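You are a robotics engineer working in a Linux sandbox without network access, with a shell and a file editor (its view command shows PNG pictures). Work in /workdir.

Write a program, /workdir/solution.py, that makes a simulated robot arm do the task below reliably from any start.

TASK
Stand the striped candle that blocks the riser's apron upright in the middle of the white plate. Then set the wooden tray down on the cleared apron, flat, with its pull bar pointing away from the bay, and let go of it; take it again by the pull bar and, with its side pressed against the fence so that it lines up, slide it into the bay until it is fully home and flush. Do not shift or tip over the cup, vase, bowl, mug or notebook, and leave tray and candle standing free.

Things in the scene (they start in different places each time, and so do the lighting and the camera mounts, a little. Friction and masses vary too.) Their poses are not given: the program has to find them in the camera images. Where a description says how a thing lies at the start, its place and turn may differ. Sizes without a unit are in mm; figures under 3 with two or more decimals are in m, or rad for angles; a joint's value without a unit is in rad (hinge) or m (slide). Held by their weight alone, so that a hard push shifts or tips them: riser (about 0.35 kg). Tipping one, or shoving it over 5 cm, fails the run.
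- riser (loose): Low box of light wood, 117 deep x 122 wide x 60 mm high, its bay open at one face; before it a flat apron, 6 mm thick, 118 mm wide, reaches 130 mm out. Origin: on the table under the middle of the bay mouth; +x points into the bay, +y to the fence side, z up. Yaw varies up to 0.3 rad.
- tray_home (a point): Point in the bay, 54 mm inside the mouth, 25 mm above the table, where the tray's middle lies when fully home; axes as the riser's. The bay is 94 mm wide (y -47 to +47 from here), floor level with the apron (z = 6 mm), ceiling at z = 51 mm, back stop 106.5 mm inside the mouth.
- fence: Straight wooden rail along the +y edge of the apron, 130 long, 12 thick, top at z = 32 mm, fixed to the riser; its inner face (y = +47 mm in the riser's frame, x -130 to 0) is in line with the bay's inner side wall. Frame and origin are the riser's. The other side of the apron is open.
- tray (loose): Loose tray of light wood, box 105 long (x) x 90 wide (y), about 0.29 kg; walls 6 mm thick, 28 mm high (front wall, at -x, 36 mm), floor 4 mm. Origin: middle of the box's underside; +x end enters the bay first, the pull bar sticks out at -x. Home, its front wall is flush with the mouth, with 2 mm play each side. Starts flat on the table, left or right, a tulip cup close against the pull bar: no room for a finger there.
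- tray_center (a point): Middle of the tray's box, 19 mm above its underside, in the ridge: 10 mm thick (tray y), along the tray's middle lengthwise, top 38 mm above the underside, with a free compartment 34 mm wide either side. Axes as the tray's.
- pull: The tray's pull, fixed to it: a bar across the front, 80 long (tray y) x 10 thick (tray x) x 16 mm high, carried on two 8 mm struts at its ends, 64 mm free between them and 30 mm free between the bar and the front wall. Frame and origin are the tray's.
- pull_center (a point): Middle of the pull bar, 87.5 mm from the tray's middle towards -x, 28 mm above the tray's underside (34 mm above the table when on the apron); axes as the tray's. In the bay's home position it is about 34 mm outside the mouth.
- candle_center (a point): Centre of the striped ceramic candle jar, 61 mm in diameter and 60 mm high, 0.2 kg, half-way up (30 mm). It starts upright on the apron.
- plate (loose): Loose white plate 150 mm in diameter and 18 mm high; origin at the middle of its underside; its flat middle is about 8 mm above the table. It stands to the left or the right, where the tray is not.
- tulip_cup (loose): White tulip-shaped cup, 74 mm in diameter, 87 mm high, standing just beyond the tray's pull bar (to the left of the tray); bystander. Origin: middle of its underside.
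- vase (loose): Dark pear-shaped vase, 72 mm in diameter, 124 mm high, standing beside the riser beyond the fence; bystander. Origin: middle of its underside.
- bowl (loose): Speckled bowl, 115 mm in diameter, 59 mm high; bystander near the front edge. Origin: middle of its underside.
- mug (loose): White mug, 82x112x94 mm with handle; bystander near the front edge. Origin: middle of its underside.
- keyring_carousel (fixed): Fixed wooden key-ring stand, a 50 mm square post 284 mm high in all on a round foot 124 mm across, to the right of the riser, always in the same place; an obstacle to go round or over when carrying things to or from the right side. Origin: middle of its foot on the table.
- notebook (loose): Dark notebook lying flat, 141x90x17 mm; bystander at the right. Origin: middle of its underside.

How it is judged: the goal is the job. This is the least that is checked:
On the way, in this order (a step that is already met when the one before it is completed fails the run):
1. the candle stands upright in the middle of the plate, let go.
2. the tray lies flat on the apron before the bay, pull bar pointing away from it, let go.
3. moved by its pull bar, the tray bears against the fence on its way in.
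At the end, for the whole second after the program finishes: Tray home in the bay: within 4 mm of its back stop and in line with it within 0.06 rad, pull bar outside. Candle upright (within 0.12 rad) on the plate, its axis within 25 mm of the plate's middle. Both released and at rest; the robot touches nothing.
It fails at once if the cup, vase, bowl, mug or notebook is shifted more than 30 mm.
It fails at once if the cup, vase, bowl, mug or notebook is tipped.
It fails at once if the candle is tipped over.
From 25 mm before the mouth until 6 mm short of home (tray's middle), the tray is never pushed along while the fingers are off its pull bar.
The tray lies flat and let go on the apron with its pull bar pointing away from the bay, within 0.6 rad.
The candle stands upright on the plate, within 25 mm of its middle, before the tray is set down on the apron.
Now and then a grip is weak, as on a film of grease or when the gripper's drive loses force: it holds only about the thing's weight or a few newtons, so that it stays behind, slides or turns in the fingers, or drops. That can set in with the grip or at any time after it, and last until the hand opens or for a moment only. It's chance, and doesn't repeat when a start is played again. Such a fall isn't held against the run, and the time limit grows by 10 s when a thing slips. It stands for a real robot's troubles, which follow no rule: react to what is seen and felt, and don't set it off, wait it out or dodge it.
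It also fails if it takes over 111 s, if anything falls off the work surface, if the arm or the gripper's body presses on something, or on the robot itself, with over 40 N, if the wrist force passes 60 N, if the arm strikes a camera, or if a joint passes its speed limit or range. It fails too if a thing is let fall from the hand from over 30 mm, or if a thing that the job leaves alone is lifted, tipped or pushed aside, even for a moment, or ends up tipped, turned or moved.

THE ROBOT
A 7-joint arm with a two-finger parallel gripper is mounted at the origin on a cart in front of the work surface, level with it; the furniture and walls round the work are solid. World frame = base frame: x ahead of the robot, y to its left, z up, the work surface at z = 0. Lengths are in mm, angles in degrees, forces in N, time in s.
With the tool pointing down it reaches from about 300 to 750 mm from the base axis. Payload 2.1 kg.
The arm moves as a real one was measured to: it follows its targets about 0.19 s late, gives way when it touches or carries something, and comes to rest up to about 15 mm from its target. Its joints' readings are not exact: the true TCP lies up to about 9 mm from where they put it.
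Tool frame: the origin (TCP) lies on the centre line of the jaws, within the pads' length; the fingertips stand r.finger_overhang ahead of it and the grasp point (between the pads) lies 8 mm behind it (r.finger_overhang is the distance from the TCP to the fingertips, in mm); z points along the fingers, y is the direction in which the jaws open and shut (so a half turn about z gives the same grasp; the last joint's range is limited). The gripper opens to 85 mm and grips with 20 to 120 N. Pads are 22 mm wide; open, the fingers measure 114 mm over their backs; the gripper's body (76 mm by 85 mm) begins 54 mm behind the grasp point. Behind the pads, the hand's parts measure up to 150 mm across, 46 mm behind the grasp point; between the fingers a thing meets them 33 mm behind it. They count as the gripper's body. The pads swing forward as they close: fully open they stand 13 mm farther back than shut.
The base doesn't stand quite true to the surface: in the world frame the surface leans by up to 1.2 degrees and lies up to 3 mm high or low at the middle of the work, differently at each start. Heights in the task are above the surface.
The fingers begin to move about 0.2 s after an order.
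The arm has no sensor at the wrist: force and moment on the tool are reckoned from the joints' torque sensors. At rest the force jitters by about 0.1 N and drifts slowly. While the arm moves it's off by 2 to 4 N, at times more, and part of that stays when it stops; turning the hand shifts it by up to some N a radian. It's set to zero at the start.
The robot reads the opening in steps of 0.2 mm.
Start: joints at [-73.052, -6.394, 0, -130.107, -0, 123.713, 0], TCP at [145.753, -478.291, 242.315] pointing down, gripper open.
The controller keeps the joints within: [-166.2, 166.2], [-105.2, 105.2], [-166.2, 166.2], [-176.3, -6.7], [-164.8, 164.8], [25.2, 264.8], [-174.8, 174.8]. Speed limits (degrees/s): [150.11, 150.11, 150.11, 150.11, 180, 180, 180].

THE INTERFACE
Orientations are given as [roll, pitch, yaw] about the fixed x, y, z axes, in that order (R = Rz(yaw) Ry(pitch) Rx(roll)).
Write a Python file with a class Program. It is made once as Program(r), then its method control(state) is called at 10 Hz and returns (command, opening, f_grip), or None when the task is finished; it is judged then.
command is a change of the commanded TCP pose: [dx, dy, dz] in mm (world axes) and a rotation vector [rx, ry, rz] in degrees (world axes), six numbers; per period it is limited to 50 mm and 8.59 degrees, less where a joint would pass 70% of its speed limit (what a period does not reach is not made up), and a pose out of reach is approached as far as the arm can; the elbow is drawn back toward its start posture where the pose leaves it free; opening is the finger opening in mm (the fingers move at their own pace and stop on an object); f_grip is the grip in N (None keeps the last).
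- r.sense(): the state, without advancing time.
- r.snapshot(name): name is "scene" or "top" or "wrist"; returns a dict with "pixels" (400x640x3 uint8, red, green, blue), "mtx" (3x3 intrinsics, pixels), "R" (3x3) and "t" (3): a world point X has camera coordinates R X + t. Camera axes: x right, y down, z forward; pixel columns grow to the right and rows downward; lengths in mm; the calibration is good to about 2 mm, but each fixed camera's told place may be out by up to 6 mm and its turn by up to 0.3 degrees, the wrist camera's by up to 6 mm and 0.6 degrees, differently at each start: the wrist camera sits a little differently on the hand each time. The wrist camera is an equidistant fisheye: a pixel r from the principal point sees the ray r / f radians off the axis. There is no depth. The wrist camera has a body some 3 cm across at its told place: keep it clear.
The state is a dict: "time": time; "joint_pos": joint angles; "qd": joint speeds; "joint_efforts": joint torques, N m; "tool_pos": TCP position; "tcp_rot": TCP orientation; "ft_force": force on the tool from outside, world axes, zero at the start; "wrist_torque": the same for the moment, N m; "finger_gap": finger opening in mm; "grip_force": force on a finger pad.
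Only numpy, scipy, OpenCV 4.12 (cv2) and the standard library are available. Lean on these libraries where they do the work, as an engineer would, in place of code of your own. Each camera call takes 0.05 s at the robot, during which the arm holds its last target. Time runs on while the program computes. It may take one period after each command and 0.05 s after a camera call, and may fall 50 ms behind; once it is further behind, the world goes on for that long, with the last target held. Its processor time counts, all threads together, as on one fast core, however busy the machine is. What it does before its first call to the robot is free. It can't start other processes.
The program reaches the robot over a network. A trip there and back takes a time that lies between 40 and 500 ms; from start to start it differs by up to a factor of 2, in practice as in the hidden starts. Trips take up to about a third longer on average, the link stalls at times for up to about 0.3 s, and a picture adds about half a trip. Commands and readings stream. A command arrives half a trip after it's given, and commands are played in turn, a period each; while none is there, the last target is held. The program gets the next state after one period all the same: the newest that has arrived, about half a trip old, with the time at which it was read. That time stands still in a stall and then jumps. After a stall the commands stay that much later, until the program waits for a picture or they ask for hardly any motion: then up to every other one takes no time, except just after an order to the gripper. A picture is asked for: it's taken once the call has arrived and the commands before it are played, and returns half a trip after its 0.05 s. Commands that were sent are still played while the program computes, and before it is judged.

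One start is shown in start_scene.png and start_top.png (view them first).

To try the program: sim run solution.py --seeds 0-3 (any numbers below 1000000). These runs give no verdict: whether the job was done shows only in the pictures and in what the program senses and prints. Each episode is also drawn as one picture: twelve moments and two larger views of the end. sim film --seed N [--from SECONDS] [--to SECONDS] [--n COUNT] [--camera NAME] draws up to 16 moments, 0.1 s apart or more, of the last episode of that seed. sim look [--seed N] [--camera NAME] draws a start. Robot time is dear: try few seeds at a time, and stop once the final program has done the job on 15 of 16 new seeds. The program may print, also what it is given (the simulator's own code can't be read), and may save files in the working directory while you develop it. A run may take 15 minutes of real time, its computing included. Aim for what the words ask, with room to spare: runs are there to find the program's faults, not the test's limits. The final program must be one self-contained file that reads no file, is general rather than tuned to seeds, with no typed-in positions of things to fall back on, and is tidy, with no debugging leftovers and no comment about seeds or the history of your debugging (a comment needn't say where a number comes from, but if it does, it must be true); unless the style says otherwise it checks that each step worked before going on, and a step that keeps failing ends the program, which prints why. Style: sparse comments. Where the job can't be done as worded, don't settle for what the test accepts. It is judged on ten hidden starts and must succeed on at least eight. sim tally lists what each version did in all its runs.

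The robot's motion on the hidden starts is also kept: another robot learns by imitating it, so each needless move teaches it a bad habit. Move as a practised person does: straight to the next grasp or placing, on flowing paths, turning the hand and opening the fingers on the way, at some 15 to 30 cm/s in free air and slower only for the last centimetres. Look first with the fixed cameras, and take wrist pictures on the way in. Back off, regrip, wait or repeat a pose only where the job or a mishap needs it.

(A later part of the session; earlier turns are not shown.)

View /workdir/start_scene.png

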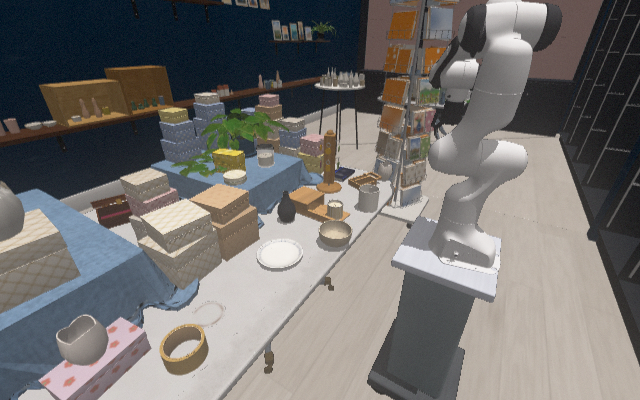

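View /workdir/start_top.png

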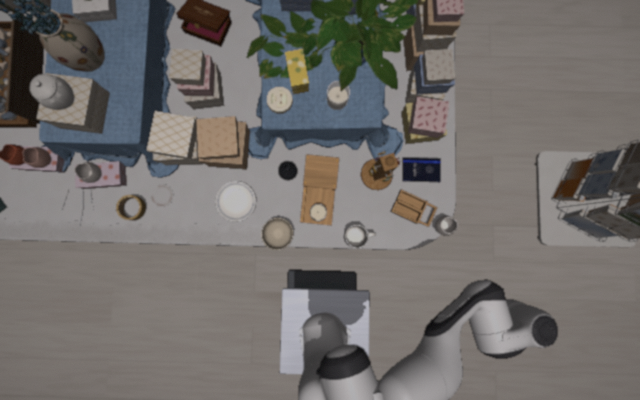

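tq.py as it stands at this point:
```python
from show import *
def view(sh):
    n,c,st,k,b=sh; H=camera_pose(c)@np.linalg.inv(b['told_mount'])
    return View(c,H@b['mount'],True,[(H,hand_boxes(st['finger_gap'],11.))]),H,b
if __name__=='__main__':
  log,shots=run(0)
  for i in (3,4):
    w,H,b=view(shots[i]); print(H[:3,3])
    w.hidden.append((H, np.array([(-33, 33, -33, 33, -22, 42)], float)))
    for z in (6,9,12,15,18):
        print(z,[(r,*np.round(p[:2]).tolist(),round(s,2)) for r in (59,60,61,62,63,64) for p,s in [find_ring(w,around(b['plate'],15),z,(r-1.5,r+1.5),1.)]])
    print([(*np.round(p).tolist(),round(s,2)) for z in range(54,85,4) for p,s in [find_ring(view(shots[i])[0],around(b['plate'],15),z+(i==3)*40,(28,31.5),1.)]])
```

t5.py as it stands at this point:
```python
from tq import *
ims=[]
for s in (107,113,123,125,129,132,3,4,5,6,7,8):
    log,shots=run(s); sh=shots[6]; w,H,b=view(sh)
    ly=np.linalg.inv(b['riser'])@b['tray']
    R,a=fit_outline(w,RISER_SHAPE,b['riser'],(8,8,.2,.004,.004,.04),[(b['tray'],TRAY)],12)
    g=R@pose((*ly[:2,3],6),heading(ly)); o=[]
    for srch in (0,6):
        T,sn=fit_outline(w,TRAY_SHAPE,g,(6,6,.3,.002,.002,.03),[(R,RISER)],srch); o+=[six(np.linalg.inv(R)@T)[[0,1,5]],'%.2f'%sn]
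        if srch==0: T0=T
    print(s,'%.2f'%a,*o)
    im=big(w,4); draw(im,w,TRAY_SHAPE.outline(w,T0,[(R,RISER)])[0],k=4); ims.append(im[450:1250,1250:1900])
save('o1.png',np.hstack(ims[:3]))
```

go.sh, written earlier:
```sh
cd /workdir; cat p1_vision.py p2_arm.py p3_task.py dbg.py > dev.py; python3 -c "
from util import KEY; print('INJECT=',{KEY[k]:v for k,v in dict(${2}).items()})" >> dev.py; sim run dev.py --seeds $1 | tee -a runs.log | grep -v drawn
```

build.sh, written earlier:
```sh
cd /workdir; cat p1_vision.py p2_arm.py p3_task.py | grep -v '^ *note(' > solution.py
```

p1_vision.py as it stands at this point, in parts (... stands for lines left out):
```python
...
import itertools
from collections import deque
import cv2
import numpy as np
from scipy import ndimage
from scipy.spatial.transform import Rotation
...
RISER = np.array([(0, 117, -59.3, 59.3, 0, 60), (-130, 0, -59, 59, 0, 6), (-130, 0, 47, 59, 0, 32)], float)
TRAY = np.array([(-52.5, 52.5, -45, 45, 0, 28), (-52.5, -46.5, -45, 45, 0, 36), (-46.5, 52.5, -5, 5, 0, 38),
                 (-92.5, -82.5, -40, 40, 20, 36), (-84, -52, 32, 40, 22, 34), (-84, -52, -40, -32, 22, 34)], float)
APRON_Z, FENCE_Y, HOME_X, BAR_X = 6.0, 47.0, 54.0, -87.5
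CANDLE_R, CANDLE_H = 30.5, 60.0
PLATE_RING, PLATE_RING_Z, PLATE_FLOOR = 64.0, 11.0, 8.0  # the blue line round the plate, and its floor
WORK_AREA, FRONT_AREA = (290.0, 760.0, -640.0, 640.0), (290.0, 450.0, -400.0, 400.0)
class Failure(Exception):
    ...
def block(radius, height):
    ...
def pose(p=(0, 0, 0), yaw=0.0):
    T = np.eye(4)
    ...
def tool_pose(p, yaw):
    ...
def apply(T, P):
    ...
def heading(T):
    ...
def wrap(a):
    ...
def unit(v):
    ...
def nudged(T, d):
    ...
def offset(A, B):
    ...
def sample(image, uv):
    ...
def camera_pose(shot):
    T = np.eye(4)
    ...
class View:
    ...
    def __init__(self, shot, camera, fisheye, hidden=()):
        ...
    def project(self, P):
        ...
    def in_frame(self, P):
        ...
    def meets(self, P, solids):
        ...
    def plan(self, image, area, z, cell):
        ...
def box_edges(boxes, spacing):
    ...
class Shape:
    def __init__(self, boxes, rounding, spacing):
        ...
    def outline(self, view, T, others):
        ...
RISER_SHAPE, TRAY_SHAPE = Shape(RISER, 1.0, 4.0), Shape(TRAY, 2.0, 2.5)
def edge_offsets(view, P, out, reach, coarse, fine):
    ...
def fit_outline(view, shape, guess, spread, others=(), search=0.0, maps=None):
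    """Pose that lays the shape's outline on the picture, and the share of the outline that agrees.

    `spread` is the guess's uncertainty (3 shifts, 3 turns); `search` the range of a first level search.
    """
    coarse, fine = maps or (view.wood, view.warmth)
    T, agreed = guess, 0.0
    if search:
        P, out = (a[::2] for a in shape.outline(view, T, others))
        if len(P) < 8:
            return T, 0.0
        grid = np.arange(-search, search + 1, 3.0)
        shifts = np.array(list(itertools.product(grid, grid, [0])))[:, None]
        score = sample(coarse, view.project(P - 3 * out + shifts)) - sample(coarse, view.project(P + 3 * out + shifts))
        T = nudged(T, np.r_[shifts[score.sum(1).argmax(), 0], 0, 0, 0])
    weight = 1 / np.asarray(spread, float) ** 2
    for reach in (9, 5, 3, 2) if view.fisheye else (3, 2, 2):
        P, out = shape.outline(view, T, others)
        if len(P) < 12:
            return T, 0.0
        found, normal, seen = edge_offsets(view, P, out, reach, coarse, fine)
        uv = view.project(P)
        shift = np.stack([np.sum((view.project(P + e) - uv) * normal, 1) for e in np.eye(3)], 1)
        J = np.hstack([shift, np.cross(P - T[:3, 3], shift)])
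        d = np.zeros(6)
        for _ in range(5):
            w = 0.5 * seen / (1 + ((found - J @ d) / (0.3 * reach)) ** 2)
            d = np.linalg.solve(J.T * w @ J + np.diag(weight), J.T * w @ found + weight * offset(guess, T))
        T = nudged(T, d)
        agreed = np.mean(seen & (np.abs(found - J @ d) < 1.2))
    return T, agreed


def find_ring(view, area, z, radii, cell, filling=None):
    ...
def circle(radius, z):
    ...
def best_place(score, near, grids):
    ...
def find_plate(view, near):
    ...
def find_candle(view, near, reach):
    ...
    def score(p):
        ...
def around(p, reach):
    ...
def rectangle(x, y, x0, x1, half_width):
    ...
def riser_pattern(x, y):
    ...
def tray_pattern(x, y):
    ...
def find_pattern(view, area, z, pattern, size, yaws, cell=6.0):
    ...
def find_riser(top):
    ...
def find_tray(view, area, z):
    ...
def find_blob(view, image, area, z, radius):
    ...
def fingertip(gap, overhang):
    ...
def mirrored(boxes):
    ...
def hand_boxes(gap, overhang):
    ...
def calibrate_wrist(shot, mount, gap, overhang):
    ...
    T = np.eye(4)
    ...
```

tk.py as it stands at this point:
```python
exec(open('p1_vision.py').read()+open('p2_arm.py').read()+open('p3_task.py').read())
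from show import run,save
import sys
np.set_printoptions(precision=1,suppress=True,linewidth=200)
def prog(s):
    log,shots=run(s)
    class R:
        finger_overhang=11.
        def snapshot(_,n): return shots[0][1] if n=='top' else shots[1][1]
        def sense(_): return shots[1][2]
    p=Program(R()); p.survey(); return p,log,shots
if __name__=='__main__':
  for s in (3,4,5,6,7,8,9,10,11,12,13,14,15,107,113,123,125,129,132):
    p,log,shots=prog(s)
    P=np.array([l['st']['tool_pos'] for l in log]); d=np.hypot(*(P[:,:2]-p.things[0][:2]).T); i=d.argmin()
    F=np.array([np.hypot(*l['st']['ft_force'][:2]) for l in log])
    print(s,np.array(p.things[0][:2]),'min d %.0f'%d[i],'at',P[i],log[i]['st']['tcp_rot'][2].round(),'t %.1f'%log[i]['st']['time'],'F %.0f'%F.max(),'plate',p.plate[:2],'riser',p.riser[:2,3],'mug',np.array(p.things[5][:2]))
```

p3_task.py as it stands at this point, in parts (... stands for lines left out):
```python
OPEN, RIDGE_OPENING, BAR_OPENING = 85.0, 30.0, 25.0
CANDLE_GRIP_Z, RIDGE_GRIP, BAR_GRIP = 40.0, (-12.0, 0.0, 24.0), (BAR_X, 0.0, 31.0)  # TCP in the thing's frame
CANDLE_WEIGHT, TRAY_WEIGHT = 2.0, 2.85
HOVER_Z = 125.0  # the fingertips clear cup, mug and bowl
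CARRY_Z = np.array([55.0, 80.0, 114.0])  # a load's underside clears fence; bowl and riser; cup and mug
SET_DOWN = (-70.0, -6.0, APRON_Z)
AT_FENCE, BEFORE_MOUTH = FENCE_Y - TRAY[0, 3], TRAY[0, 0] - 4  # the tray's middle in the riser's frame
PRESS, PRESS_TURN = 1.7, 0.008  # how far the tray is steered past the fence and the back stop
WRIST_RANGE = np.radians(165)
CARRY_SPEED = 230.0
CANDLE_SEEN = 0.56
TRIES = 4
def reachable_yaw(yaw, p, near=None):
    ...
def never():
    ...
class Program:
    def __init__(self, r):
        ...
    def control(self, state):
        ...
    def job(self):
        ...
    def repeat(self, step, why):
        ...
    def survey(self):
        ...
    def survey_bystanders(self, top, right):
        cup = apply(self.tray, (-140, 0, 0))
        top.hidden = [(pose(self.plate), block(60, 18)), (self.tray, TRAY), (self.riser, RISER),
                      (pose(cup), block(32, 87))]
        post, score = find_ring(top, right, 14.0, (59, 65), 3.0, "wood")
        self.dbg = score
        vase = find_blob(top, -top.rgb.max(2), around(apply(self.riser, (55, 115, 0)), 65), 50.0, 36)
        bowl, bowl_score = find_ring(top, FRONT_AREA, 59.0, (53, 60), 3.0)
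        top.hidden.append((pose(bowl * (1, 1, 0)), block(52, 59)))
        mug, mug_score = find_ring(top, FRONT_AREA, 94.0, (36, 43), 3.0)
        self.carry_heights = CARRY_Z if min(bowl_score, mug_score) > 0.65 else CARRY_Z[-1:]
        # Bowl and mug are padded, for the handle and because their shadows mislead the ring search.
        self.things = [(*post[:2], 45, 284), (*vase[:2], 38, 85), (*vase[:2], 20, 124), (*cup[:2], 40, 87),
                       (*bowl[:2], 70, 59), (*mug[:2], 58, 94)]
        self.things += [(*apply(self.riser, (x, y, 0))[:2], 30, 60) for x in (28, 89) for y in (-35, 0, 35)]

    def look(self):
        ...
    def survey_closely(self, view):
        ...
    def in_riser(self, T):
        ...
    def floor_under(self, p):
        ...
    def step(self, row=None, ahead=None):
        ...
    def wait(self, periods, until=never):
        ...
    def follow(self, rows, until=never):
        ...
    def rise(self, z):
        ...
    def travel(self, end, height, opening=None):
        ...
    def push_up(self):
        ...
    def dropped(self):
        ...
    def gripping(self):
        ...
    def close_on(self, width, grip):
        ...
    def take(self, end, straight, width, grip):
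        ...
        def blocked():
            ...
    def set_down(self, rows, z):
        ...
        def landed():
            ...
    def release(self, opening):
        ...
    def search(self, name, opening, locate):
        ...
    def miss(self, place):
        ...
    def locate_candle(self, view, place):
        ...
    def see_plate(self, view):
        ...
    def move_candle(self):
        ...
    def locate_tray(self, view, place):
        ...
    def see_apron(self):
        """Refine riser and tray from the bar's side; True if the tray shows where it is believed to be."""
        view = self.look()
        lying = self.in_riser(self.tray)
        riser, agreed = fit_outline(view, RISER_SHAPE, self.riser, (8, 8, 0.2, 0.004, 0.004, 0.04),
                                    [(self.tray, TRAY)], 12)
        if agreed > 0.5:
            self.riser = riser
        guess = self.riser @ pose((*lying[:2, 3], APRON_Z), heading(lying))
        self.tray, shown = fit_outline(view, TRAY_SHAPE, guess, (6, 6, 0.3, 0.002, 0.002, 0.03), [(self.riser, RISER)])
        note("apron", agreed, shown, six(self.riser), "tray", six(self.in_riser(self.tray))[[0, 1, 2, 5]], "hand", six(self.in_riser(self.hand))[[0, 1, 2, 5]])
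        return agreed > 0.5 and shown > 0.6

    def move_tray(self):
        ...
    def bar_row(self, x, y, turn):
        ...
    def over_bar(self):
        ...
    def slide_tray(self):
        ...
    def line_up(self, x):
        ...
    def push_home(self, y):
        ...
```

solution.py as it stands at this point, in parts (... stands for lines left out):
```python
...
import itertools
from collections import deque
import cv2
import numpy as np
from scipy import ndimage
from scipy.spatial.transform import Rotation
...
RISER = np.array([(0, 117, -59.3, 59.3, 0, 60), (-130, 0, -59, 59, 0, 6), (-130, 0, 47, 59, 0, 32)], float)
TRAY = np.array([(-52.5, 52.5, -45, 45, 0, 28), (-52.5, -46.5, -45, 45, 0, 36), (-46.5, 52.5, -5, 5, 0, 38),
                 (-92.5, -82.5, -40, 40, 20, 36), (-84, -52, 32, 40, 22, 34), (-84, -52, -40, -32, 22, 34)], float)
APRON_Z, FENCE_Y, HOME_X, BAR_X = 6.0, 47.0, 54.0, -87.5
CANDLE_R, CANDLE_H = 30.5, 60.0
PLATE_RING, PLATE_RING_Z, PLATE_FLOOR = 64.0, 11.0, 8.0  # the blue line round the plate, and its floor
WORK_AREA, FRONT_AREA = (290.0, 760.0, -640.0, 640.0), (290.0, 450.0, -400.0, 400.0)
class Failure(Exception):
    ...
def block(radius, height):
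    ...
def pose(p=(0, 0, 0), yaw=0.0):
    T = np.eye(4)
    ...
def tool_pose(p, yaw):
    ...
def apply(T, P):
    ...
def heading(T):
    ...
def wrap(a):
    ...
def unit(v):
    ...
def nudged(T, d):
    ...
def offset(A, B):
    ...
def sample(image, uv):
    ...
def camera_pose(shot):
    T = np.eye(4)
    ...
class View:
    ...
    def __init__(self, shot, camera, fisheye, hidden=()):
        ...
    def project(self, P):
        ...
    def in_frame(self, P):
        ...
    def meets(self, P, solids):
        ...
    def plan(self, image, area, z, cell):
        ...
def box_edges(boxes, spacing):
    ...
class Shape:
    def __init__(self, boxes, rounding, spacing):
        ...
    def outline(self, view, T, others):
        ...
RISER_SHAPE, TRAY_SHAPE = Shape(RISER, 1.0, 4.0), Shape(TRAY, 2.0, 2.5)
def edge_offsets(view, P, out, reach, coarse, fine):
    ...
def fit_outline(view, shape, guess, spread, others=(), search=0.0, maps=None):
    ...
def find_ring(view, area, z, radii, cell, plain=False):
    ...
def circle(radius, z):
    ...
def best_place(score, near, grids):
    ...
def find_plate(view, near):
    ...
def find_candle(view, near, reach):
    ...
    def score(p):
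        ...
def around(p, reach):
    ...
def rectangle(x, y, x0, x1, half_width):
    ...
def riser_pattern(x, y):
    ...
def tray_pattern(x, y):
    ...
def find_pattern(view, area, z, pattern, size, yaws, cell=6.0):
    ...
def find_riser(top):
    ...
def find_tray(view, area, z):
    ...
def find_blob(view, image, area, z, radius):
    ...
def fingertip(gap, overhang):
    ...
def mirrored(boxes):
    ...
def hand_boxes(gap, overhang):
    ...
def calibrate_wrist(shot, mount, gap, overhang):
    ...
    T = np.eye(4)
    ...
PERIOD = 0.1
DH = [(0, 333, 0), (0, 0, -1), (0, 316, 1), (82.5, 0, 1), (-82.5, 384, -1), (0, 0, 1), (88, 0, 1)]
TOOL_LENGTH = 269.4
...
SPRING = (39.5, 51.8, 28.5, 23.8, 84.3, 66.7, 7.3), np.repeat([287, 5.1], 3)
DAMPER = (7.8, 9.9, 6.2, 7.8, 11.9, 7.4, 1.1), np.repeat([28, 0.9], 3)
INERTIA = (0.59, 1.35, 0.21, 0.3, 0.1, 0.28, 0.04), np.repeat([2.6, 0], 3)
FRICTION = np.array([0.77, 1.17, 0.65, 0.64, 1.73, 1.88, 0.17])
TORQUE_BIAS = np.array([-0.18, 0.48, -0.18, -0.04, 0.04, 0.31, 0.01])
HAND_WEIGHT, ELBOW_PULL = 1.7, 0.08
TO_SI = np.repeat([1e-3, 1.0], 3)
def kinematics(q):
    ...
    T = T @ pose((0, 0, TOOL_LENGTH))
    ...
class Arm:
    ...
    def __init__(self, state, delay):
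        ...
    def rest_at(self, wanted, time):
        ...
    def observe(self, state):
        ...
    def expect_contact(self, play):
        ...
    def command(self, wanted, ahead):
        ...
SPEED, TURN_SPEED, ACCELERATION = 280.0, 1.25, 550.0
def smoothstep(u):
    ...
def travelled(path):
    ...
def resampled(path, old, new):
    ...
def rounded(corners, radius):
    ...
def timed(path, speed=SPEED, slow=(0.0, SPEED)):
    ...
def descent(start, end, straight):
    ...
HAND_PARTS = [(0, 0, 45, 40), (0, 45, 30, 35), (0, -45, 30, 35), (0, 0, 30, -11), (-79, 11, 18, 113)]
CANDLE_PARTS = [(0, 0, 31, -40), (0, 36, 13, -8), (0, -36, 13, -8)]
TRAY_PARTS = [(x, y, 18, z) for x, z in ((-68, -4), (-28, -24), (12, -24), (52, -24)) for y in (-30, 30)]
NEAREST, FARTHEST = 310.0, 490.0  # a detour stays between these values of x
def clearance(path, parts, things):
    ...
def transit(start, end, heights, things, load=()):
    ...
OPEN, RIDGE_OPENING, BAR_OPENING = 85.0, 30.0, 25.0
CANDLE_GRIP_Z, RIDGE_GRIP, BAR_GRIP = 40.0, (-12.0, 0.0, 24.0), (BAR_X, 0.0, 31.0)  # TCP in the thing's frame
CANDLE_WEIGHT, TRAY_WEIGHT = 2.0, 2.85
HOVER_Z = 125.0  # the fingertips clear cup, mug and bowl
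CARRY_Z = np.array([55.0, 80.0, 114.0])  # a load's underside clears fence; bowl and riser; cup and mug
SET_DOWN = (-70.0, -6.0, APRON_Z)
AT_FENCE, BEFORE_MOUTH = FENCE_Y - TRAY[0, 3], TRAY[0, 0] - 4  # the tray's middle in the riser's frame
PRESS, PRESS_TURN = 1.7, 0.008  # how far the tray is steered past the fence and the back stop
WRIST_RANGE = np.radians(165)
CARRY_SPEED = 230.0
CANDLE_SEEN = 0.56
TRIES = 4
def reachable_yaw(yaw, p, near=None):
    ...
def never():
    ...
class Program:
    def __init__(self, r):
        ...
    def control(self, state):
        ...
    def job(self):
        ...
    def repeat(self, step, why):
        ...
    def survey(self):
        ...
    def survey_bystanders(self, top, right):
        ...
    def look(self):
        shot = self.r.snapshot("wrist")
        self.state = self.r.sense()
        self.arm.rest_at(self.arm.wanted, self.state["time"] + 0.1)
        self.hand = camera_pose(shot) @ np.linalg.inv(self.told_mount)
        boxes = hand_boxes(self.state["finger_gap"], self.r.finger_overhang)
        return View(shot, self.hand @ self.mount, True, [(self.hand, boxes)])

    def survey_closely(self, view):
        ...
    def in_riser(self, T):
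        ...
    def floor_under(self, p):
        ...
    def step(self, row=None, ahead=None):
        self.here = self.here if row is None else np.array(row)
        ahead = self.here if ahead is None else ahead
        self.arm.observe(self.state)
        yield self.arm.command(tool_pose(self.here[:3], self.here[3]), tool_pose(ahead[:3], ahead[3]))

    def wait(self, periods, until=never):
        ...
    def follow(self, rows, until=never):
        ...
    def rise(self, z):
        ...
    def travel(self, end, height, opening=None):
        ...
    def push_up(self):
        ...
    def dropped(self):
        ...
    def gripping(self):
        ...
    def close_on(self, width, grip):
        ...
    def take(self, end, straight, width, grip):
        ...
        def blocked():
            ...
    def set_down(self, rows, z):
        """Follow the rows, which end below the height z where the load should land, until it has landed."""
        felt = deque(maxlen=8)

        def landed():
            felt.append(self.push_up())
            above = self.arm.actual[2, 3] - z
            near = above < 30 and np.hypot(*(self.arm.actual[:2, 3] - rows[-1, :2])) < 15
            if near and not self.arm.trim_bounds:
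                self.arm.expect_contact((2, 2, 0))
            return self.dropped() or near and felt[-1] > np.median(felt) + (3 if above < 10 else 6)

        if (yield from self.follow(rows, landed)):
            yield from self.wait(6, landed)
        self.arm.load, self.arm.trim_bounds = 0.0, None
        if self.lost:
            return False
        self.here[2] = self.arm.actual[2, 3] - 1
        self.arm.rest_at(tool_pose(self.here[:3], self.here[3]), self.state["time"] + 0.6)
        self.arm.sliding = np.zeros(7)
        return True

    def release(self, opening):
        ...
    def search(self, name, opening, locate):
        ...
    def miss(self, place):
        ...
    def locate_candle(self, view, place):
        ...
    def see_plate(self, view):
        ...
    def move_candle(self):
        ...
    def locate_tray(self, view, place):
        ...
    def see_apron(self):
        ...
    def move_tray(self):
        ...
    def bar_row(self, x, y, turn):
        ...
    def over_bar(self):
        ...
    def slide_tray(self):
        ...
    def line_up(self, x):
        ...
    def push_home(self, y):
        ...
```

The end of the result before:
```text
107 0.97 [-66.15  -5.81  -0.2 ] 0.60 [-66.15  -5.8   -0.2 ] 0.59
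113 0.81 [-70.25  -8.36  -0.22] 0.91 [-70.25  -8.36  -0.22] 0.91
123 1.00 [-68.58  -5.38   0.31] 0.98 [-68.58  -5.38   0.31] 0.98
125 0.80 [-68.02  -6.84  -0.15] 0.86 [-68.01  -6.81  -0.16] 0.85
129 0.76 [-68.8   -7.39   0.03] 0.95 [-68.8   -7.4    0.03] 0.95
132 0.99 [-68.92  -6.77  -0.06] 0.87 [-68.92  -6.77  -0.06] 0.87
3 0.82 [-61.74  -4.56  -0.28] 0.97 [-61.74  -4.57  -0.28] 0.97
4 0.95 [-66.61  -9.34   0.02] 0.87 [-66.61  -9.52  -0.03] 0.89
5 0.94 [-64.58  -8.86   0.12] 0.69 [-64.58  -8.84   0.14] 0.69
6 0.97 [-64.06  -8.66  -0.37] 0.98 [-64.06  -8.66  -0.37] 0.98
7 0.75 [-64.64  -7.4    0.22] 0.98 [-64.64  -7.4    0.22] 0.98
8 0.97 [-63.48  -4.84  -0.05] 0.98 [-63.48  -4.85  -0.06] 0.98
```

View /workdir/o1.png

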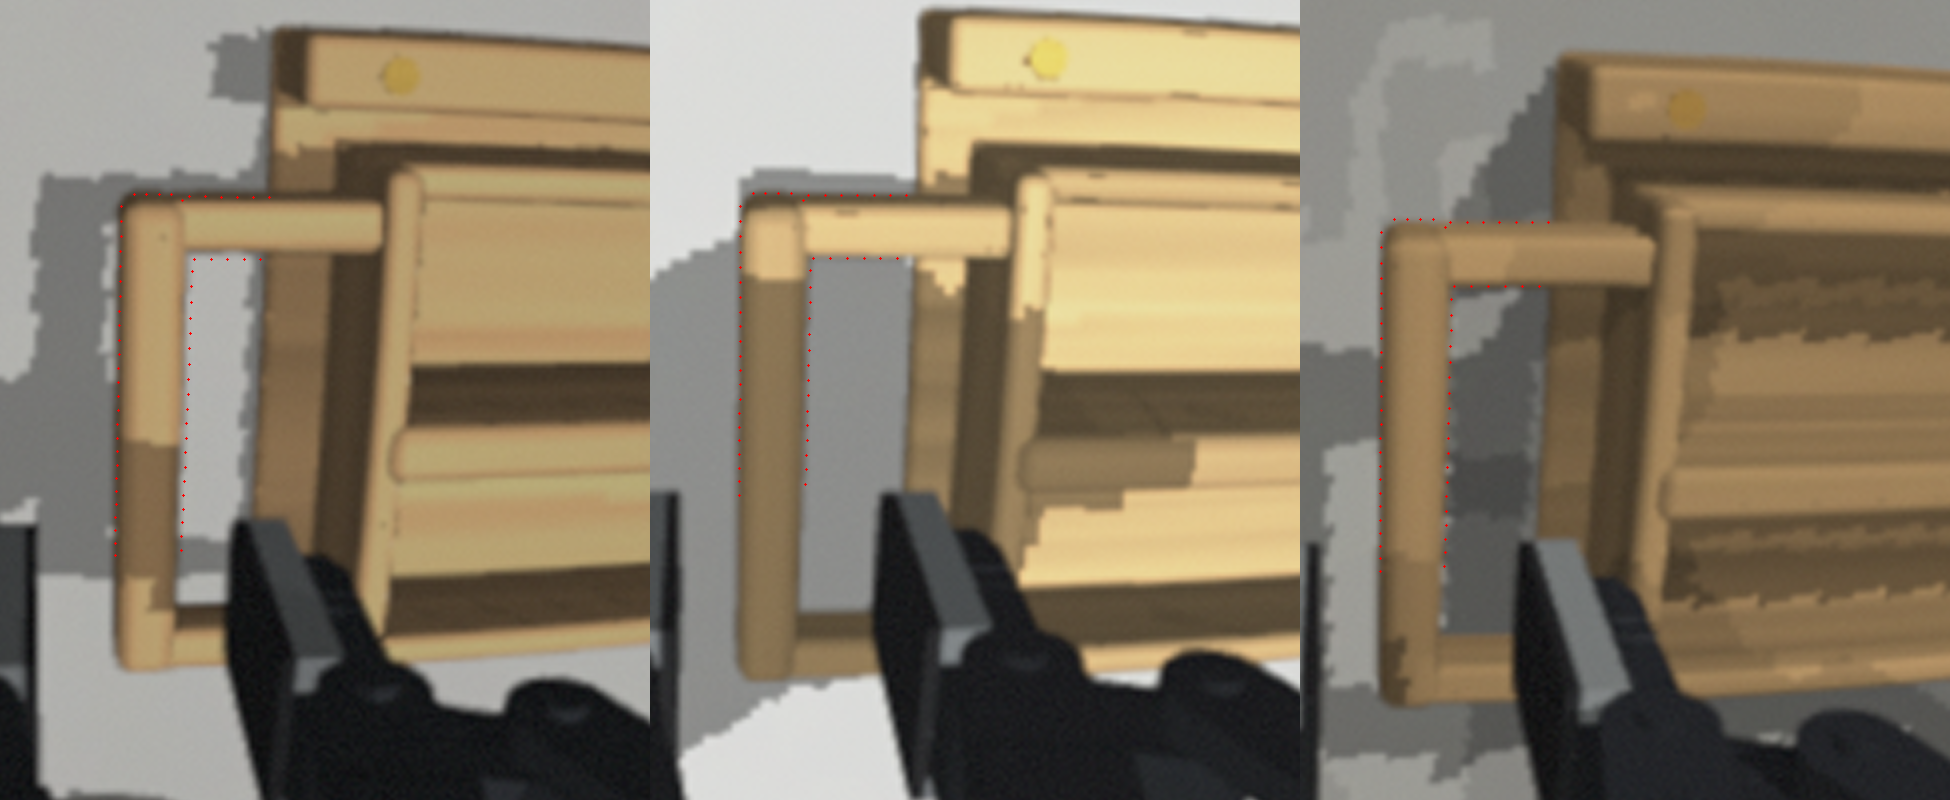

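```bash
cd /workdir && sed -i 's/np.abs(found - J @ d) < 1.2))/np.abs(found - J @ d) < 1.8))/' p1_vision.py && cat > t5.py <<'E'
from tq import *
for s in (107,113,123,125,129,132,3,4,5,6,7,8):
  for k in (6,7):
    log,shots=run(s); sh=shots[k]; w,H,b=view(sh)
    ly=np.linalg.inv(b['riser'])@b['tray']
    R,a=fit_outline(w,RISER_SHAPE,b['riser'],(8,8,.2,.004,.004,.04),[(b['tray'],TRAY)],12)
    g=R@pose((*ly[:2,3],6),heading(ly)); o=[]
    for d in ((0,0),(6,0),(-6,0),(0,6),(0,-6),(14,0),(-14,0),(0,14),(0,-14),(-30,10)):
        T,sn=fit_outline(w,TRAY_SHAPE,g@pose((*d,0)),(6,6,.3,.002,.002,.03),[(R,RISER)])
        if d==(0,0): T0=T
        o.append('%.2f(%2.0f)'%(sn,np.linalg.norm(T[:3,3]-T0[:3,3])))
    print(s,k,'%.2f'%a,*o)
E
python3 t5.py
```

```text
107 6 0.99 0.86( 0) 0.84( 0) 0.48(13) 0.84( 0) 0.83( 0) 0.16(10) 0.47(13) 0.52(14) 0.65(11) 0.34(40)
107 7 1.00 0.89( 0) 0.22( 6) 0.28( 6) 0.50( 8) 0.89( 1) 0.00(14) 0.19(14) 0.75(15) 0.46(12) 0.48(27)
113 6 0.83 0.98( 0) 0.98( 0) 0.56( 9) 0.61( 8) 0.98( 0) 0.22(17) 0.56( 9) 0.54(16) 0.61(10) 0.00(32)
113 7 0.97 0.94( 0) 0.94( 0) 0.19( 7) 0.48( 7) 0.94( 1) 0.00(13) 0.15(15) 0.76(14) 0.46(13) 0.52(27)
123 6 1.00 0.98( 0) 0.98( 0) 0.54(10) 0.98( 0) 0.98( 0) 0.24(14) 0.54(10) 0.57(13) 0.69(13) 0.35(40)
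123 7 1.00 0.96( 0) 0.22( 8) 0.96( 0) 0.47( 7) 0.96( 1) 0.00(16) 0.23(12) 0.71(14) 0.47(13) 0.49(24)
125 6 0.84 0.98( 0) 1.00( 0) 0.53(11) 1.00( 0) 0.98( 0) 0.22(14) 0.53(11) 0.56(15) 0.69(10) 0.35(40)
125 7 0.93 0.94( 0) 0.22( 6) 1.00( 0) 0.48( 7) 0.94( 1) 0.00(14) 0.21(14) 0.74(13) 0.50(11) 0.49(26)
129 6 0.77 0.98( 0) 0.98( 0) 0.52(10) 0.98( 1) 0.98( 0) 0.17(13) 0.52(10) 0.56(15) 0.69(11) 0.34(41)
129 7 0.90 0.96( 0) 0.95( 0) 0.96( 0) 0.48( 6) 0.96( 1) 0.00(13) 0.17(15) 0.71(13) 0.00(14) 0.50(26)
132 6 1.00 0.98( 0) 0.95( 0) 0.54(10) 0.98( 0) 0.95( 0) 0.21(15) 0.54(10) 0.56(15) 0.67(11) 0.00(33)
132 7 1.00 0.89( 0) 0.89( 0) 0.89( 0) 0.48( 6) 0.89( 1) 0.00(13) 0.17(15) 0.76(13) 0.50(12) 0.50(26)
3 6 0.83 0.98( 0) 0.98( 0) 0.15(12) 0.98( 0) 0.98( 0) 0.16( 8) 0.47(17) 0.64(13) 0.76(14) 0.36(40)
3 7 0.94 1.00( 0) 1.00( 0) 0.14( 9) 0.50( 8) 1.00( 1) 0.00(11) 0.12(17) 0.78(15) 0.00(12) 0.40(42)
4 6 0.98 0.98( 0) 0.91( 0) 0.24( 7) 0.62( 9) 0.96( 0) 0.19(13) 0.51(12) 0.55(17) 0.65(11) 0.33(41)
4 7 0.99 0.96( 0) 0.22( 7) 0.96( 0) 0.50( 7) 0.96( 1) 0.00(16) 0.20(13) 0.74(14) 0.50(11) 0.50(25)
5 6 0.99 0.94( 0) 0.92( 0) 0.23( 9) 0.59( 9) 0.96( 0) 0.20(11) 0.52(14) 0.53(17) 0.59(10) 0.33(41)
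5 7 0.95 0.94( 0) 0.94( 0) 1.00( 0) 0.48( 7) 0.94( 1) 0.00(13) 0.17(15) 0.76(13) 0.50(12) 0.51(27)
6 6 0.99 0.98( 0) 0.98( 0) 0.19(10) 0.65( 9) 0.98( 0) 0.16(10) 0.53(15) 0.58(17) 0.72(11) 0.35(41)
6 7 1.00 0.96( 0) 0.22( 7) 0.96( 0) 0.50( 7) 0.96( 1) 0.00(15) 0.22(13) 0.70(14) 0.43(13) 0.48(25)
7 6 0.81 0.98( 0) 0.98( 0) 0.21( 9) 0.66( 7) 0.98( 0) 0.22(12) 0.50(14) 0.58(17) 0.69(11) 0.34(41)
7 7 0.90 0.96( 0) 0.22( 9) 0.96( 0) 0.45( 7) 0.96( 1) 0.00(17) 0.24(11) 0.70(14) 0.47(13) 0.49(24)
8 6 0.99 0.98( 0) 0.98( 0) 0.18(11) 0.98( 1) 0.98( 0) 0.16( 9) 0.49(15) 0.63(13) 0.73(13) 0.36(40)
8 7 0.99 0.95( 0) 0.95( 0) 0.95( 0) 0.50( 7) 0.95( 1) 0.00(13) 0.14(15) 0.75(14) 0.54(12) 0.48(27)
```

```bash
cd /workdir && sed -i 's/(6,6,.3,.002,.002,.03),\[(R,RISER)\])/(10,10,.3,.002,.002,.03),[(R,RISER)],15)/' t5.py && python3 t5.py
```

```text
107 6 0.99 0.86( 0) 0.84( 0) 0.84( 0) 0.84( 0) 0.84( 0) 0.84( 0) 0.84( 0) 0.84( 0) 0.83( 0) 0.49(40)
107 7 1.00 0.89( 0) 0.89( 0) 0.89( 0) 0.89( 0) 0.89( 0) 0.00(14) 0.89( 0) 0.86(21) 0.00(12) 0.48(27)
113 6 0.83 0.98( 0) 0.98( 0) 0.98( 0) 0.98( 0) 0.98( 0) 0.98( 0) 0.98( 0) 0.98( 0) 0.98( 0) 0.47(40)
113 7 0.97 0.94( 0) 0.94( 0) 0.94( 0) 0.94( 0) 0.94( 0) 0.00(13) 0.94( 0) 0.76(14) 0.00(13) 0.52(27)
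123 6 1.00 0.98( 0) 0.98( 0) 0.98( 0) 0.98( 0) 0.98( 0) 0.98( 0) 0.98( 0) 0.98( 0) 0.98( 0) 0.49(40)
123 7 1.00 0.96( 0) 0.96( 0) 0.96( 0) 0.96( 0) 0.96( 0) 0.00(16) 0.96( 0) 0.89(22) 0.00(13) 0.49(24)
125 6 0.84 1.00( 0) 1.00( 0) 0.98( 0) 0.97( 0) 1.00( 0) 0.98( 0) 0.98( 0) 1.00( 0) 0.98( 0) 0.48(40)
125 7 0.93 0.94( 0) 0.94( 0) 0.94( 0) 0.94( 0) 0.94( 0) 0.00(14) 0.94( 0) 0.86(20) 0.00(13) 0.48(26)
129 6 0.77 0.98( 0) 0.98( 0) 0.98( 0) 0.98( 0) 0.98( 0) 0.98( 0) 0.52(10) 0.98( 0) 0.98( 0) 0.34(41)
129 7 0.90 0.96( 0) 0.95( 0) 0.96( 0) 0.96( 0) 0.95( 0) 0.00(13) 0.95( 0) 0.71(13) 0.00(14) 0.50(26)
132 6 1.00 0.98( 0) 0.97( 0) 0.97( 0) 0.95( 0) 0.95( 0) 0.95( 0) 0.95( 0) 0.98( 0) 0.95( 0) 0.35(41)
132 7 1.00 0.89( 0) 0.89( 0) 0.89( 0) 0.89( 0) 0.89( 0) 0.00(13) 0.89( 0) 0.86(19) 0.00(14) 0.50(26)
3 6 0.83 0.98( 0) 0.98( 0) 0.98( 0) 0.98( 0) 0.98( 0) 0.98( 0) 0.47(17) 0.98( 0) 0.98( 0) 0.49(40)
3 7 0.94 1.00( 0) 1.00( 0) 1.00( 0) 1.00( 0) 1.00( 0) 0.00(11) 1.00( 0) 0.78(15) 0.00(12) 0.40(42)
4 6 0.98 0.98( 0) 0.89( 0) 0.96( 0) 0.98( 0) 0.89( 0) 0.98( 0) 0.98( 0) 0.89( 0) 0.96( 0) 0.33(41)
4 7 0.99 0.96( 0) 0.96( 0) 0.96( 0) 0.96( 0) 0.96( 0) 0.00(15) 0.96( 0) 0.88(21) 0.00(13) 0.50(25)
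5 6 0.99 0.94( 0) 0.92( 0) 0.94( 0) 0.94( 0) 0.96( 0) 0.92( 0) 0.96( 0) 0.92( 0) 0.96( 0) 0.52(14)
5 7 0.95 0.94( 0) 0.94( 0) 0.94( 0) 0.94( 0) 0.94( 0) 0.00(13) 0.94( 0) 0.86(20) 0.00(13) 0.50(27)
6 6 0.99 0.98( 0) 0.98( 0) 0.98( 0) 0.98( 0) 0.98( 0) 0.98( 0) 0.53(15) 0.98( 0) 0.98( 0) 0.47(40)
6 7 1.00 0.96( 0) 0.96( 0) 0.96( 0) 0.96( 0) 0.96( 0) 0.00(15) 0.96( 0) 0.86(21) 0.00(13) 0.48(25)
7 6 0.81 0.98( 0) 0.98( 0) 0.98( 0) 0.98( 0) 0.98( 0) 0.98( 0) 0.98( 0) 0.98( 0) 0.98( 0) 0.47(41)
7 7 0.90 0.96( 0) 0.96( 0) 0.96( 0) 0.92( 0) 0.96( 0) 0.00(17) 0.96( 0) 0.86(23) 0.00(13) 0.49(24)
8 6 0.99 0.98( 0) 0.98( 0) 0.98( 0) 0.98( 0) 0.98( 0) 0.98( 0) 0.49(15) 0.98( 0) 0.98( 0) 0.51(25)
8 7 0.99 0.95( 0) 0.95( 0) 0.95( 0) 0.95( 0) 0.95( 0) 0.00(13) 0.95( 0) 0.75(14) 0.00(13) 0.48(27)
```

```bash
cd /workdir && python3 - <<'E'
s=open('p3_task.py').read()
s=s.replace('''        self.dbg = score
''','''        if score < 0.3:
            raise Failure("the key-ring stand is not to be seen")
''')
s=s.replace('''(6, 6, 0.3, 0.002, 0.002, 0.03), [(self.riser, RISER)])''','''(10, 10, 0.3, 0.002, 0.002, 0.03),
                                       [(self.riser, RISER)], 15)''')
s=s.replace("agreed > 0.5 and shown > 0.6","agreed > 0.5 and shown > 0.65")
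open('p3_task.py','w').write(s)
E
bash go.sh 112,116,132,138 "{}"; sim tally | tail -3
```

```text
seed 112: ran (32.17 s, 0.29 s of it while the program computed)
  peaks (forces smoothed over 0.04 s; joint_speed as a share of its limit): {'wrist_N': 9.48, 'joint_speed': 0.46}
  printed:
    3.9 riser 1.0 [518.52   5.78  -5.34  -0.04  -0.11 -16.17] [  2.93 -11.44  -5.33]
    3.9 candle 0.92 [-0.7 -1.1  0. ]
    5.2 take [-0.07  0.48 -2.86] 1.07
    5.8 closed 59.82 20.58 [ 0.11  0.96 -0.4 ]
    5.8 carry [480.5  217.74 148.66  -0.29] [444.71 205.47  65.17  -0.29]
    9.2 plate 0.99 [1.3 6.7 0. ]
    10.4 landed False [-0.95 -1.19  0.88] [ 0.15 -1.   -1.65 -1.85 -0.61 -1.38 -0.2  22.41]
    11.0 plate 0.99 [-0.7  0.7  0. ]
    11.0 stands 0.88 [-3.2  0.4  8. ] 84.87
    15.1 tray 1.0 [ 417.25 -305.24   -2.77   -0.08    0.43   91.74] [-8.04 -1.42  2.57 -0.08  0.43 -0.12]
    16.6 take [ 2.08 -1.22  0.93] 0.02
    17.1 closed 8.69 69.18 [ 0.37 -2.72  0.15]
    17.1 carry [ 427.55 -151.44  132.66    0.68] [ 427.81 -147.08   16.92    0.66]
    21.0 landed False [-2.63 -3.47  5.22] [-0.88 -2.   -2.86 -3.25 -3.91 -3.84 -3.04  2.49]
    24.0 apron 0.83 1.0 [517.15   6.91  -5.3   -0.07  -0.18 -16.28] tray [-65.32  -8.55   5.96   0.03] hand [-157.81   -6.64   85.93  -90.14]
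    25.0 take [ 2.72 -0.3  -0.4 ] 0.31
    25.5 closed 9.31 31.06 [1.55 1.62 0.22]
    26.6 apron 0.94 0.95 [519.27   9.96  -5.3   -0.07  -0.18 -16.73] tray [-57.25   1.56   6.     0.43] hand [-145.37   -1.28   37.    -89.26]
    29.0 apron 0.84 0.0 [522.4    9.2   -5.19  -0.06  -0.28 -16.8 ] tray [54.  2.  6. -0.] hand [-34.64  -0.1   37.84 -89.72]
    key 75411 delay 2.22 mount [1.06 3.15 0.82]
seed 116: ran (34.6 s, 0.56 s of it while the program computed)
  peaks (forces smoothed over 0.04 s; joint_speed as a share of its limit): {'wrist_N': 9.86, 'joint_speed': 0.38}
  printed:
    4.4 riser 1.0 [574.37  12.16  -0.6   -0.03   0.01  15.44] [  5.55 -10.47  -0.59]
    4.4 candle 0.86 [0.  1.4 0. ]
    5.8 take [ 0.82  0.48 -8.72] 0.32
    6.6 closed 59.2 54.63 [ 0.72  1.68 -0.8 ]
    6.6 carry [462.82 202.82 119.4    0.27] [443.2  199.94  69.9    0.27]
    10.2 plate 0.95 [4.  7.4 4. ]
    11.4 landed False [-0.86 -1.2  -1.66] [-0.33 -1.8  -1.71 -2.42 -1.59 -1.34 -1.74  3.9 ]
    12.1 plate 0.96 [-0.6  0.   0. ]
    12.1 stands 0.84 [-0.1 -0.7  8. ] 85.08
    16.6 tray 0.99 [ 438.27 -387.46   -1.35   -0.03    0.05  -14.08] [-5.53 -1.09 -0.76 -0.03  0.06  0.84]
    18.0 take [ 2.55  0.08 -2.08] 0.27
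    18.6 closed 8.69 68.71 [ 0.48 -2.22  0.22]
    18.6 carry [ 424.21 -188.84  137.4     0.01] [ 461.79 -199.99   20.04    0.01]
    22.6 landed False [-1.56 -0.81  0.68] [-1.8  -2.61 -3.32 -2.87 -2.43 -2.92 -0.14  4.61]
    25.6 apron 0.87 0.98 [574.58  13.49  -0.54  -0.07  -0.11  15.62] tray [-68.74  -8.46   5.97  -0.37] hand [-159.6    -7.33   86.1   -90.56]
    26.6 take [ 2.58 -0.27  2.76] 1.43
    27.2 closed 9.11 32.04 [ 1.51 -0.35 -0.23]
    28.5 apron 0.94 0.94 [574.13  14.69  -0.53  -0.08  -0.14  15.33] tray [-55.15   1.12   5.99   0.24] hand [-143.12    1.1    37.5   -89.15]
    31.5 apron 0.97 0.0 [575.93  16.01  -0.38   0.    -0.23  15.3 ] tray [54.  2.  6.  0.] hand [-34.33   2.06  37.71 -89.58]
    key 15364 delay 3.17 mount [ 4.62 -2.92 -1.68]
seed 132: ran (32.62 s, 0.35 s of it while the program computed)
  peaks (forces smoothed over 0.04 s; joint_speed as a share of its limit): {'wrist_N': 10.14, 'joint_speed': 0.39}
  printed:
    4.0 riser 1.0 [553.35 -21.65   0.53  -0.01  -0.18  13.19] [-1.59 -1.79  0.53]
    4.0 candle 0.95 [-2.5  1.4  0. ]
    5.4 take [ 1.01 -0.66  1.58] 1.31
    6.0 closed 59.41 50.25 [ 0.81  1.27 -0.44]
    6.0 carry [ 456.84 -173.94  154.53    0.23] [ 446.48 -173.71   71.03    0.23]
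    9.2 plate 1.0 [-6. -4.  4.]
    10.4 landed False [-0.64  0.2   0.68] [-0.41 -0.73 -0.68 -0.12 -1.21 -1.18 -1.45 16.99]
    11.1 plate 0.99 [0.  0.7 0. ]
    11.1 stands 0.85 [ 0.7 -0.7  8. ] 85.08
    14.9 tray 1.0 [504.19 351.02  -1.96  -0.16  -0.94   2.01] [ 4.94  0.31 -2.49 -0.16 -0.94 -0.68]
    16.3 take [3.34 0.12 1.53] -0.14
    16.9 closed 8.69 69.55 [ 0.63  1.42 -0.11]
    16.9 carry [464.45 151.31 138.53   0.13] [483.29 152.22  20.05   0.13]
    20.8 landed False [-1.16  1.92  1.36] [-1.32 -3.42 -3.6  -3.33 -2.91 -2.82 -0.45  2.52]
    23.9 apron 1.0 0.98 [551.87 -20.66   0.61  -0.05  -0.35  13.16] tray [-68.85  -6.61   5.97  -0.06] hand [-155.95   -5.53   85.95  -89.9 ]
    24.9 take [ 1.2  -0.15  0.83] 0.77
    25.5 closed 9.31 32.07 [ 0.96 -0.01  0.25]
    26.6 apron 1.0 0.89 [551.78 -19.07   0.63  -0.07  -0.4   13.17] tray [-55.96   1.67   6.     0.17] hand [-143.92    0.69   36.9   -89.38]
    29.5 apron 0.96 0.0 [552.6  -18.28   0.51  -0.22  -0.31  13.27] tray [54.  2.  6. -0.] hand [-33.28   1.26  36.73 -89.58]
    key 7925 delay 2.72 mount [0.6  2.21 1.67]
seed 138: ran (33.57 s, 0.46 s of it while the program computed)
  peaks (forces smoothed over 0.04 s; joint_speed as a share of its limit): {'wrist_N': 10.16, 'joint_speed': 0.46}
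  printed:
    4.1 riser 1.0 [569.71  51.58  -4.67  -0.01   0.04  14.88] [ 3.04 -2.51 -4.67]
    4.1 candle 0.85 [0.  3.6 0. ]
    5.4 take [ 1.11 -1.38  1.79] 0.06
    6.1 closed 59.62 54.21 [ 0.51  1.12 -0.16]
    6.1 carry [ 463.61 -156.61  149.33    0.27] [ 491.14 -171.65   65.83    0.27]
    9.9 plate 0.96 [-10.7  -5.4   8. ]
    11.2 landed False [ 0.23  1.66 -1.52] [-0.16 -0.98 -2.22 -0.58 -1.02 -0.29  0.12 14.24]
    11.8 plate 0.92 [0.7 1.3 0. ]
    11.8 stands 0.81 [ 0.  -0.6  8. ] 84.66
    16.3 tray 0.99 [421.19 388.81  -6.9   -0.06  -0.04 -89.41] [ 3.28  5.21 -2.23 -0.06 -0.05  0.18]
    18.0 take [1.75 2.85 0.64] -0.05
    18.6 closed 8.69 69.85 [0.5  0.83 0.11]
    18.6 carry [455.65 217.6  133.33  -0.67] [456.56 212.78  15.24  -0.65]
    22.5 landed False [-0.32  2.77  7.83] [-1.22 -1.66 -1.77 -2.25 -3.16 -2.58 -2.76  6.05]
    25.5 apron 0.97 0.98 [568.15  53.72  -4.74   0.     0.17  15.29] tray [-68.65  -6.12   5.98  -0.88] hand [-157.     -6.97   85.28  -90.34]
    26.5 take [1.26 0.93 1.29] 1.33
    27.0 closed 9.11 33.2 [1.01 0.71 0.08]
    28.1 apron 0.99 0.97 [568.45  55.97  -4.75   0.01   0.21  14.91] tray [-57.34   1.33   5.99   0.39] hand [-144.76   -0.07   36.89  -89.  ]
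    30.4 apron 0.94 0.0 [568.5   54.61  -4.92  -0.11   0.28  14.94] tray [54.  2.  6. -0.] hand [-32.82   1.33  36.46 -89.53]
    key 28536 delay 2.33 mount [ 2.47 -7.05 -0.25]
4 run
version 9, dev.py: 6 runs, on seeds 107,113,123,125,129,132; peak wrist force 20 N, highest fall 0 mm, largest shift of a thing to be left alone 0 mm
version 10, dev.py: 4 runs, on seeds 112,116,132,138; peak wrist force 10 N, highest fall 0 mm, largest shift of a thing to be left alone 0 mm
The program as it stands hasn't run.
```

```bash
cd /workdir && python3 - <<'E'
s=open('p3_task.py').read()
s=s.replace('''        self.arm.observe(self.state)
        yield self.arm.command(tool_pose(self.here[:3], self.here[3]), tool_pose(ahead[:3], ahead[3]))
''','''        yield self.arm.command(tool_pose(self.here[:3], self.here[3]), tool_pose(ahead[:3], ahead[3]))
        self.arm.observe(self.state)
''')
s=s.replace('''        self.arm.rest_at(self.arm.wanted, self.state["time"] + 0.1)
''','''        self.arm.rest_at(self.arm.wanted, self.state["time"] + 0.1)
        self.arm.observe(self.state)
''')
s=s.replace("self.here[2] = self.arm.actual[2, 3] - 1\n","self.here[2] = self.arm.actual[2, 3]\n")
open('p3_task.py','w').write(s)
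E
bash build.sh; awk 'length>120{print FILENAME": "FNR}' solution.py; grep -n "note\|seed\|dbg\|print" solution.py; python3 -m pyflakes solution.py 2>&1 | head; python3 - <<'E'
import ast,re
src=open('/workdir/solution.py').read(); t=ast.parse(src)
names=[n.name for n in ast.walk(t) if isinstance(n,(ast.FunctionDef,ast.ClassDef))]+[n.id for s in t.body if isinstance(s,ast.Assign) for n in ast.walk(s) if isinstance(n,ast.Name) and isinstance(n.ctx,ast.Store)]
print([n for n in set(names) if len(re.findall(r'\b'+n+r'\b',src))<2], len(src.splitlines()))
print([a for a in set(re.findall(r'self\.(\w+)',src)) if len(re.findall(r'\.'+a+r'\b',src))<2])
E
grep -n -B3 -A1 "^PERIOD\|^OPEN, \|^SPEED" solution.py; bash go.sh 125,138 "{}"
```

```text
603:            print("Giving up:", why)
['Program', 'control'] 986
['close_on', 'job', 'survey_bystanders', 'survey_closely', 'slide_tray', 'move_tray', 'locate_candle', 'push_home', 'line_up', 'survey', 'move_candle', 'locate_tray']
376-    return np.linalg.inv(T) @ mount
377-
378-
379:PERIOD = 0.1
380-DH = [(0, 333, 0), (0, 0, -1), (0, 316, 1), (82.5, 0, 1), (-82.5, 384, -1), (0, 0, 1), (88, 0, 1)]
--
466-        return np.r_[move[:3], np.degrees(move[3:])]
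467-
468-
469:SPEED, TURN_SPEED, ACCELERATION = 280.0, 1.25, 550.0
470-
--
561-    return np.vstack([start, best[1], end])
562-
563-
564:OPEN, RIDGE_OPENING, BAR_OPENING = 85.0, 30.0, 25.0
565-CANDLE_GRIP_Z, RIDGE_GRIP, BAR_GRIP = 40.0, (-12.0, 0.0, 24.0), (BAR_X, 0.0, 31.0)  # TCP in the thing's frame
seed 125: ran (43.34 s, 0.38 s of it while the program computed)
  peaks (forces smoothed over 0.04 s; joint_speed as a share of its limit): {'wrist_N': 9.16, 'joint_speed': 0.4}
  printed:
    4.4 riser 1.0 [596.46  42.82  -3.59  -0.    -0.08 -11.01] [10.2  -5.15 -3.59]
    4.4 candle 0.87 [-1.1  2.5  0. ]
    5.7 take [ 1.37 -0.33 -1.15] -0.23
    6.3 closed 59.41 54.36 [-0.03  1.31 -1.13]
    6.3 carry [502.56 144.96  91.41  -0.19] [502.53 147.13  66.91  -0.19]
    8.5 plate 0.95 [3.3 4.7 5.4]
    9.9 landed False [-0.25 -0.28 -3.62] [-1.04 -2.61 -1.78 -2.47 -2.07 -1.59  0.21  2.8 ]
    10.6 plate 0.97 [-0.7  0.7  0. ]
    10.6 stands 0.87 [-4.3 -0.7  8. ] 84.87
    14.0 tray 0.99 [ 461.45 -278.45   -4.76   -0.06   -0.54  -26.01] [-6.54 -0.61 -1.17 -0.06 -0.54  0.34]
    15.4 take [2.33 0.38 0.9 ] -0.14
    16.0 closed 8.69 71.25 [-0.08 -1.28 -0.09]
    16.0 carry [ 433.09 -103.28  134.41   -0.33] [ 482.63 -110.23   16.71   -0.32]
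    17.3 landed True [ -61.34 -317.78  109.15] [ 1.82  0.56  1.01 -1.3  -3.   -3.44 -2.41 -0.97]
    17.6 lost at [ 454.1  -274.26   34.14]
    18.8 refound [(array([ 462.14, -281.4 ,   -4.84,   -0.88,   -1.03,  -26.37]), np.float64(0.9928057553956835)), (array([ 462.14, -281.4 ,   -4.84,   -0.89,   -1.03,  -26.37]), np.float64(0.9928057553956835))]
    19.9 tray 1.0 [ 462.25 -280.33   -4.59   -0.7    -1.27  -26.33] [ 0.11  1.07  0.25  0.18 -0.24  0.04]
    21.3 take [1.2  0.41 0.49] -1.23
    22.1 closed 8.69 70.33 [-0.06 -0.1   0.02]
    22.1 carry [ 433.46 -103.96  134.41   -0.33] [ 482.97 -110.96   16.72   -0.33]
    23.3 landed True [ -59.97 -321.95  104.5 ] [ 1.12  0.87  0.68  0.45 -1.58 -3.96 -3.77 -1.58]
    23.6 lost at [ 454.02 -275.69   31.25]
    24.9 refound [(array([ 462.8 , -282.74,   -4.86,   -0.57,   -1.19,  -26.83]), np.float64(0.989247311827957)), (array([ 462.8 , -282.75,   -4.86,   -0.59,   -1.19,  -26.83]), np.float64(0.9928057553956835))]
    26.2 tray 1.0 [ 462.87 -281.84   -4.43   -0.62   -1.41  -26.8 ] [ 0.07  0.91  0.43 -0.03 -0.22  0.03]
    27.6 take [ 1.16 -0.3   0.65] -0.26
    28.2 closed 9.31 28.78 [ 0.65 -0.56  0.16]
    28.2 carry [ 433.78 -104.63  134.41   -0.33] [ 483.27 -111.67   16.78   -0.33]
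    31.8 landed False [-1.8   0.18  1.11] [-1.49 -2.26 -2.63 -3.5  -3.69 -4.39 -3.37  0.59]
    35.0 apron 0.84 0.98 [594.28  42.32  -3.54  -0.03  -0.19 -10.96] tray [-67.22  -6.39   5.97  -0.16] hand [-156.05   -5.68   85.68  -90.54]
    36.0 take [ 1.7  -0.36  0.55] -0.33
    36.6 closed 9.31 30.97 [ 1.01 -0.94 -0.15]
    37.8 apron 0.94 0.81 [595.84  45.72  -3.54  -0.04  -0.19 -11.51] tray [-58.74   0.89   6.     0.33] hand [-146.94   -0.32   37.34  -88.95]
    40.1 apron 0.85 0.0 [595.03  43.63  -3.48  -0.01  -0.24 -11.61] tray [54.  2.  6. -0.] hand [-33.74   1.33  37.74 -89.56]
    key 48591 delay 3.06 mount [0.52 2.18 0.26]
seed 138: ran (33.85 s, 0.38 s of it while the program computed)
  peaks (forces smoothed over 0.04 s; joint_speed as a share of its limit): {'wrist_N': 10.22, 'joint_speed': 0.46}
  printed:
    4.0 riser 1.0 [569.71  51.58  -4.64  -0.01   0.03  14.88] [ 3.04 -2.52 -4.63]
    4.0 candle 0.85 [0.  3.6 0. ]
    5.3 take [ 1.23 -1.28  1.12] 0.06
    5.9 closed 59.62 54.58 [-0.5   0.89 -1.15]
    5.9 carry [ 463.61 -156.61  149.36    0.27] [ 491.14 -171.65   65.87    0.27]
    9.7 plate 0.95 [-10.6  -5.3   8. ]
    11.2 landed False [ 1.49  1.61 -3.96] [-0.83 -0.56 -1.36 -1.69 -0.61 -0.94  1.58  4.41]
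    11.9 plate 0.91 [0.7 1.3 0. ]
    11.9 stands 0.79 [ 0.4 -1.3  8. ] 84.87
    16.3 tray 0.99 [421.19 388.76  -6.84  -0.02  -0.1  -89.46] [ 3.28  5.16 -2.2  -0.02 -0.1   0.13]
    17.9 take [1.72 2.98 0.98] -0.32
    18.5 closed 8.69 69.8 [-0.14  0.19  0.07]
    18.5 carry [455.64 217.58 133.36  -0.67] [456.55 212.76  15.28  -0.65]
    22.6 landed False [0.31 2.28 1.21] [-2.27 -2.54 -2.69 -3.22 -2.26 -2.46 -0.97  3.43]
    25.7 apron 0.97 0.98 [568.13  53.73  -4.7    0.     0.17  15.29] tray [-68.81  -6.79   5.98  -0.64] hand [-157.03   -7.18   85.31  -90.33]
    26.6 take [ 1.06  0.94 -0.99] -0.65
    27.3 closed 9.11 33.16 [ 0.48  0.47 -0.37]
    28.3 apron 0.99 0.97 [568.34  55.63  -4.72   0.01   0.22  14.94] tray [-57.39   1.41   5.99   0.24] hand [-144.79    0.14   37.13  -89.03]
    30.6 apron 0.93 0.0 [568.3   54.2   -4.89  -0.1    0.29  14.92] tray [54.  2.  6. -0.] hand [-32.84   1.29  36.74 -89.48]
    key 28536 delay 2.33 mount [ 2.47 -7.05 -0.25]
2 run
```

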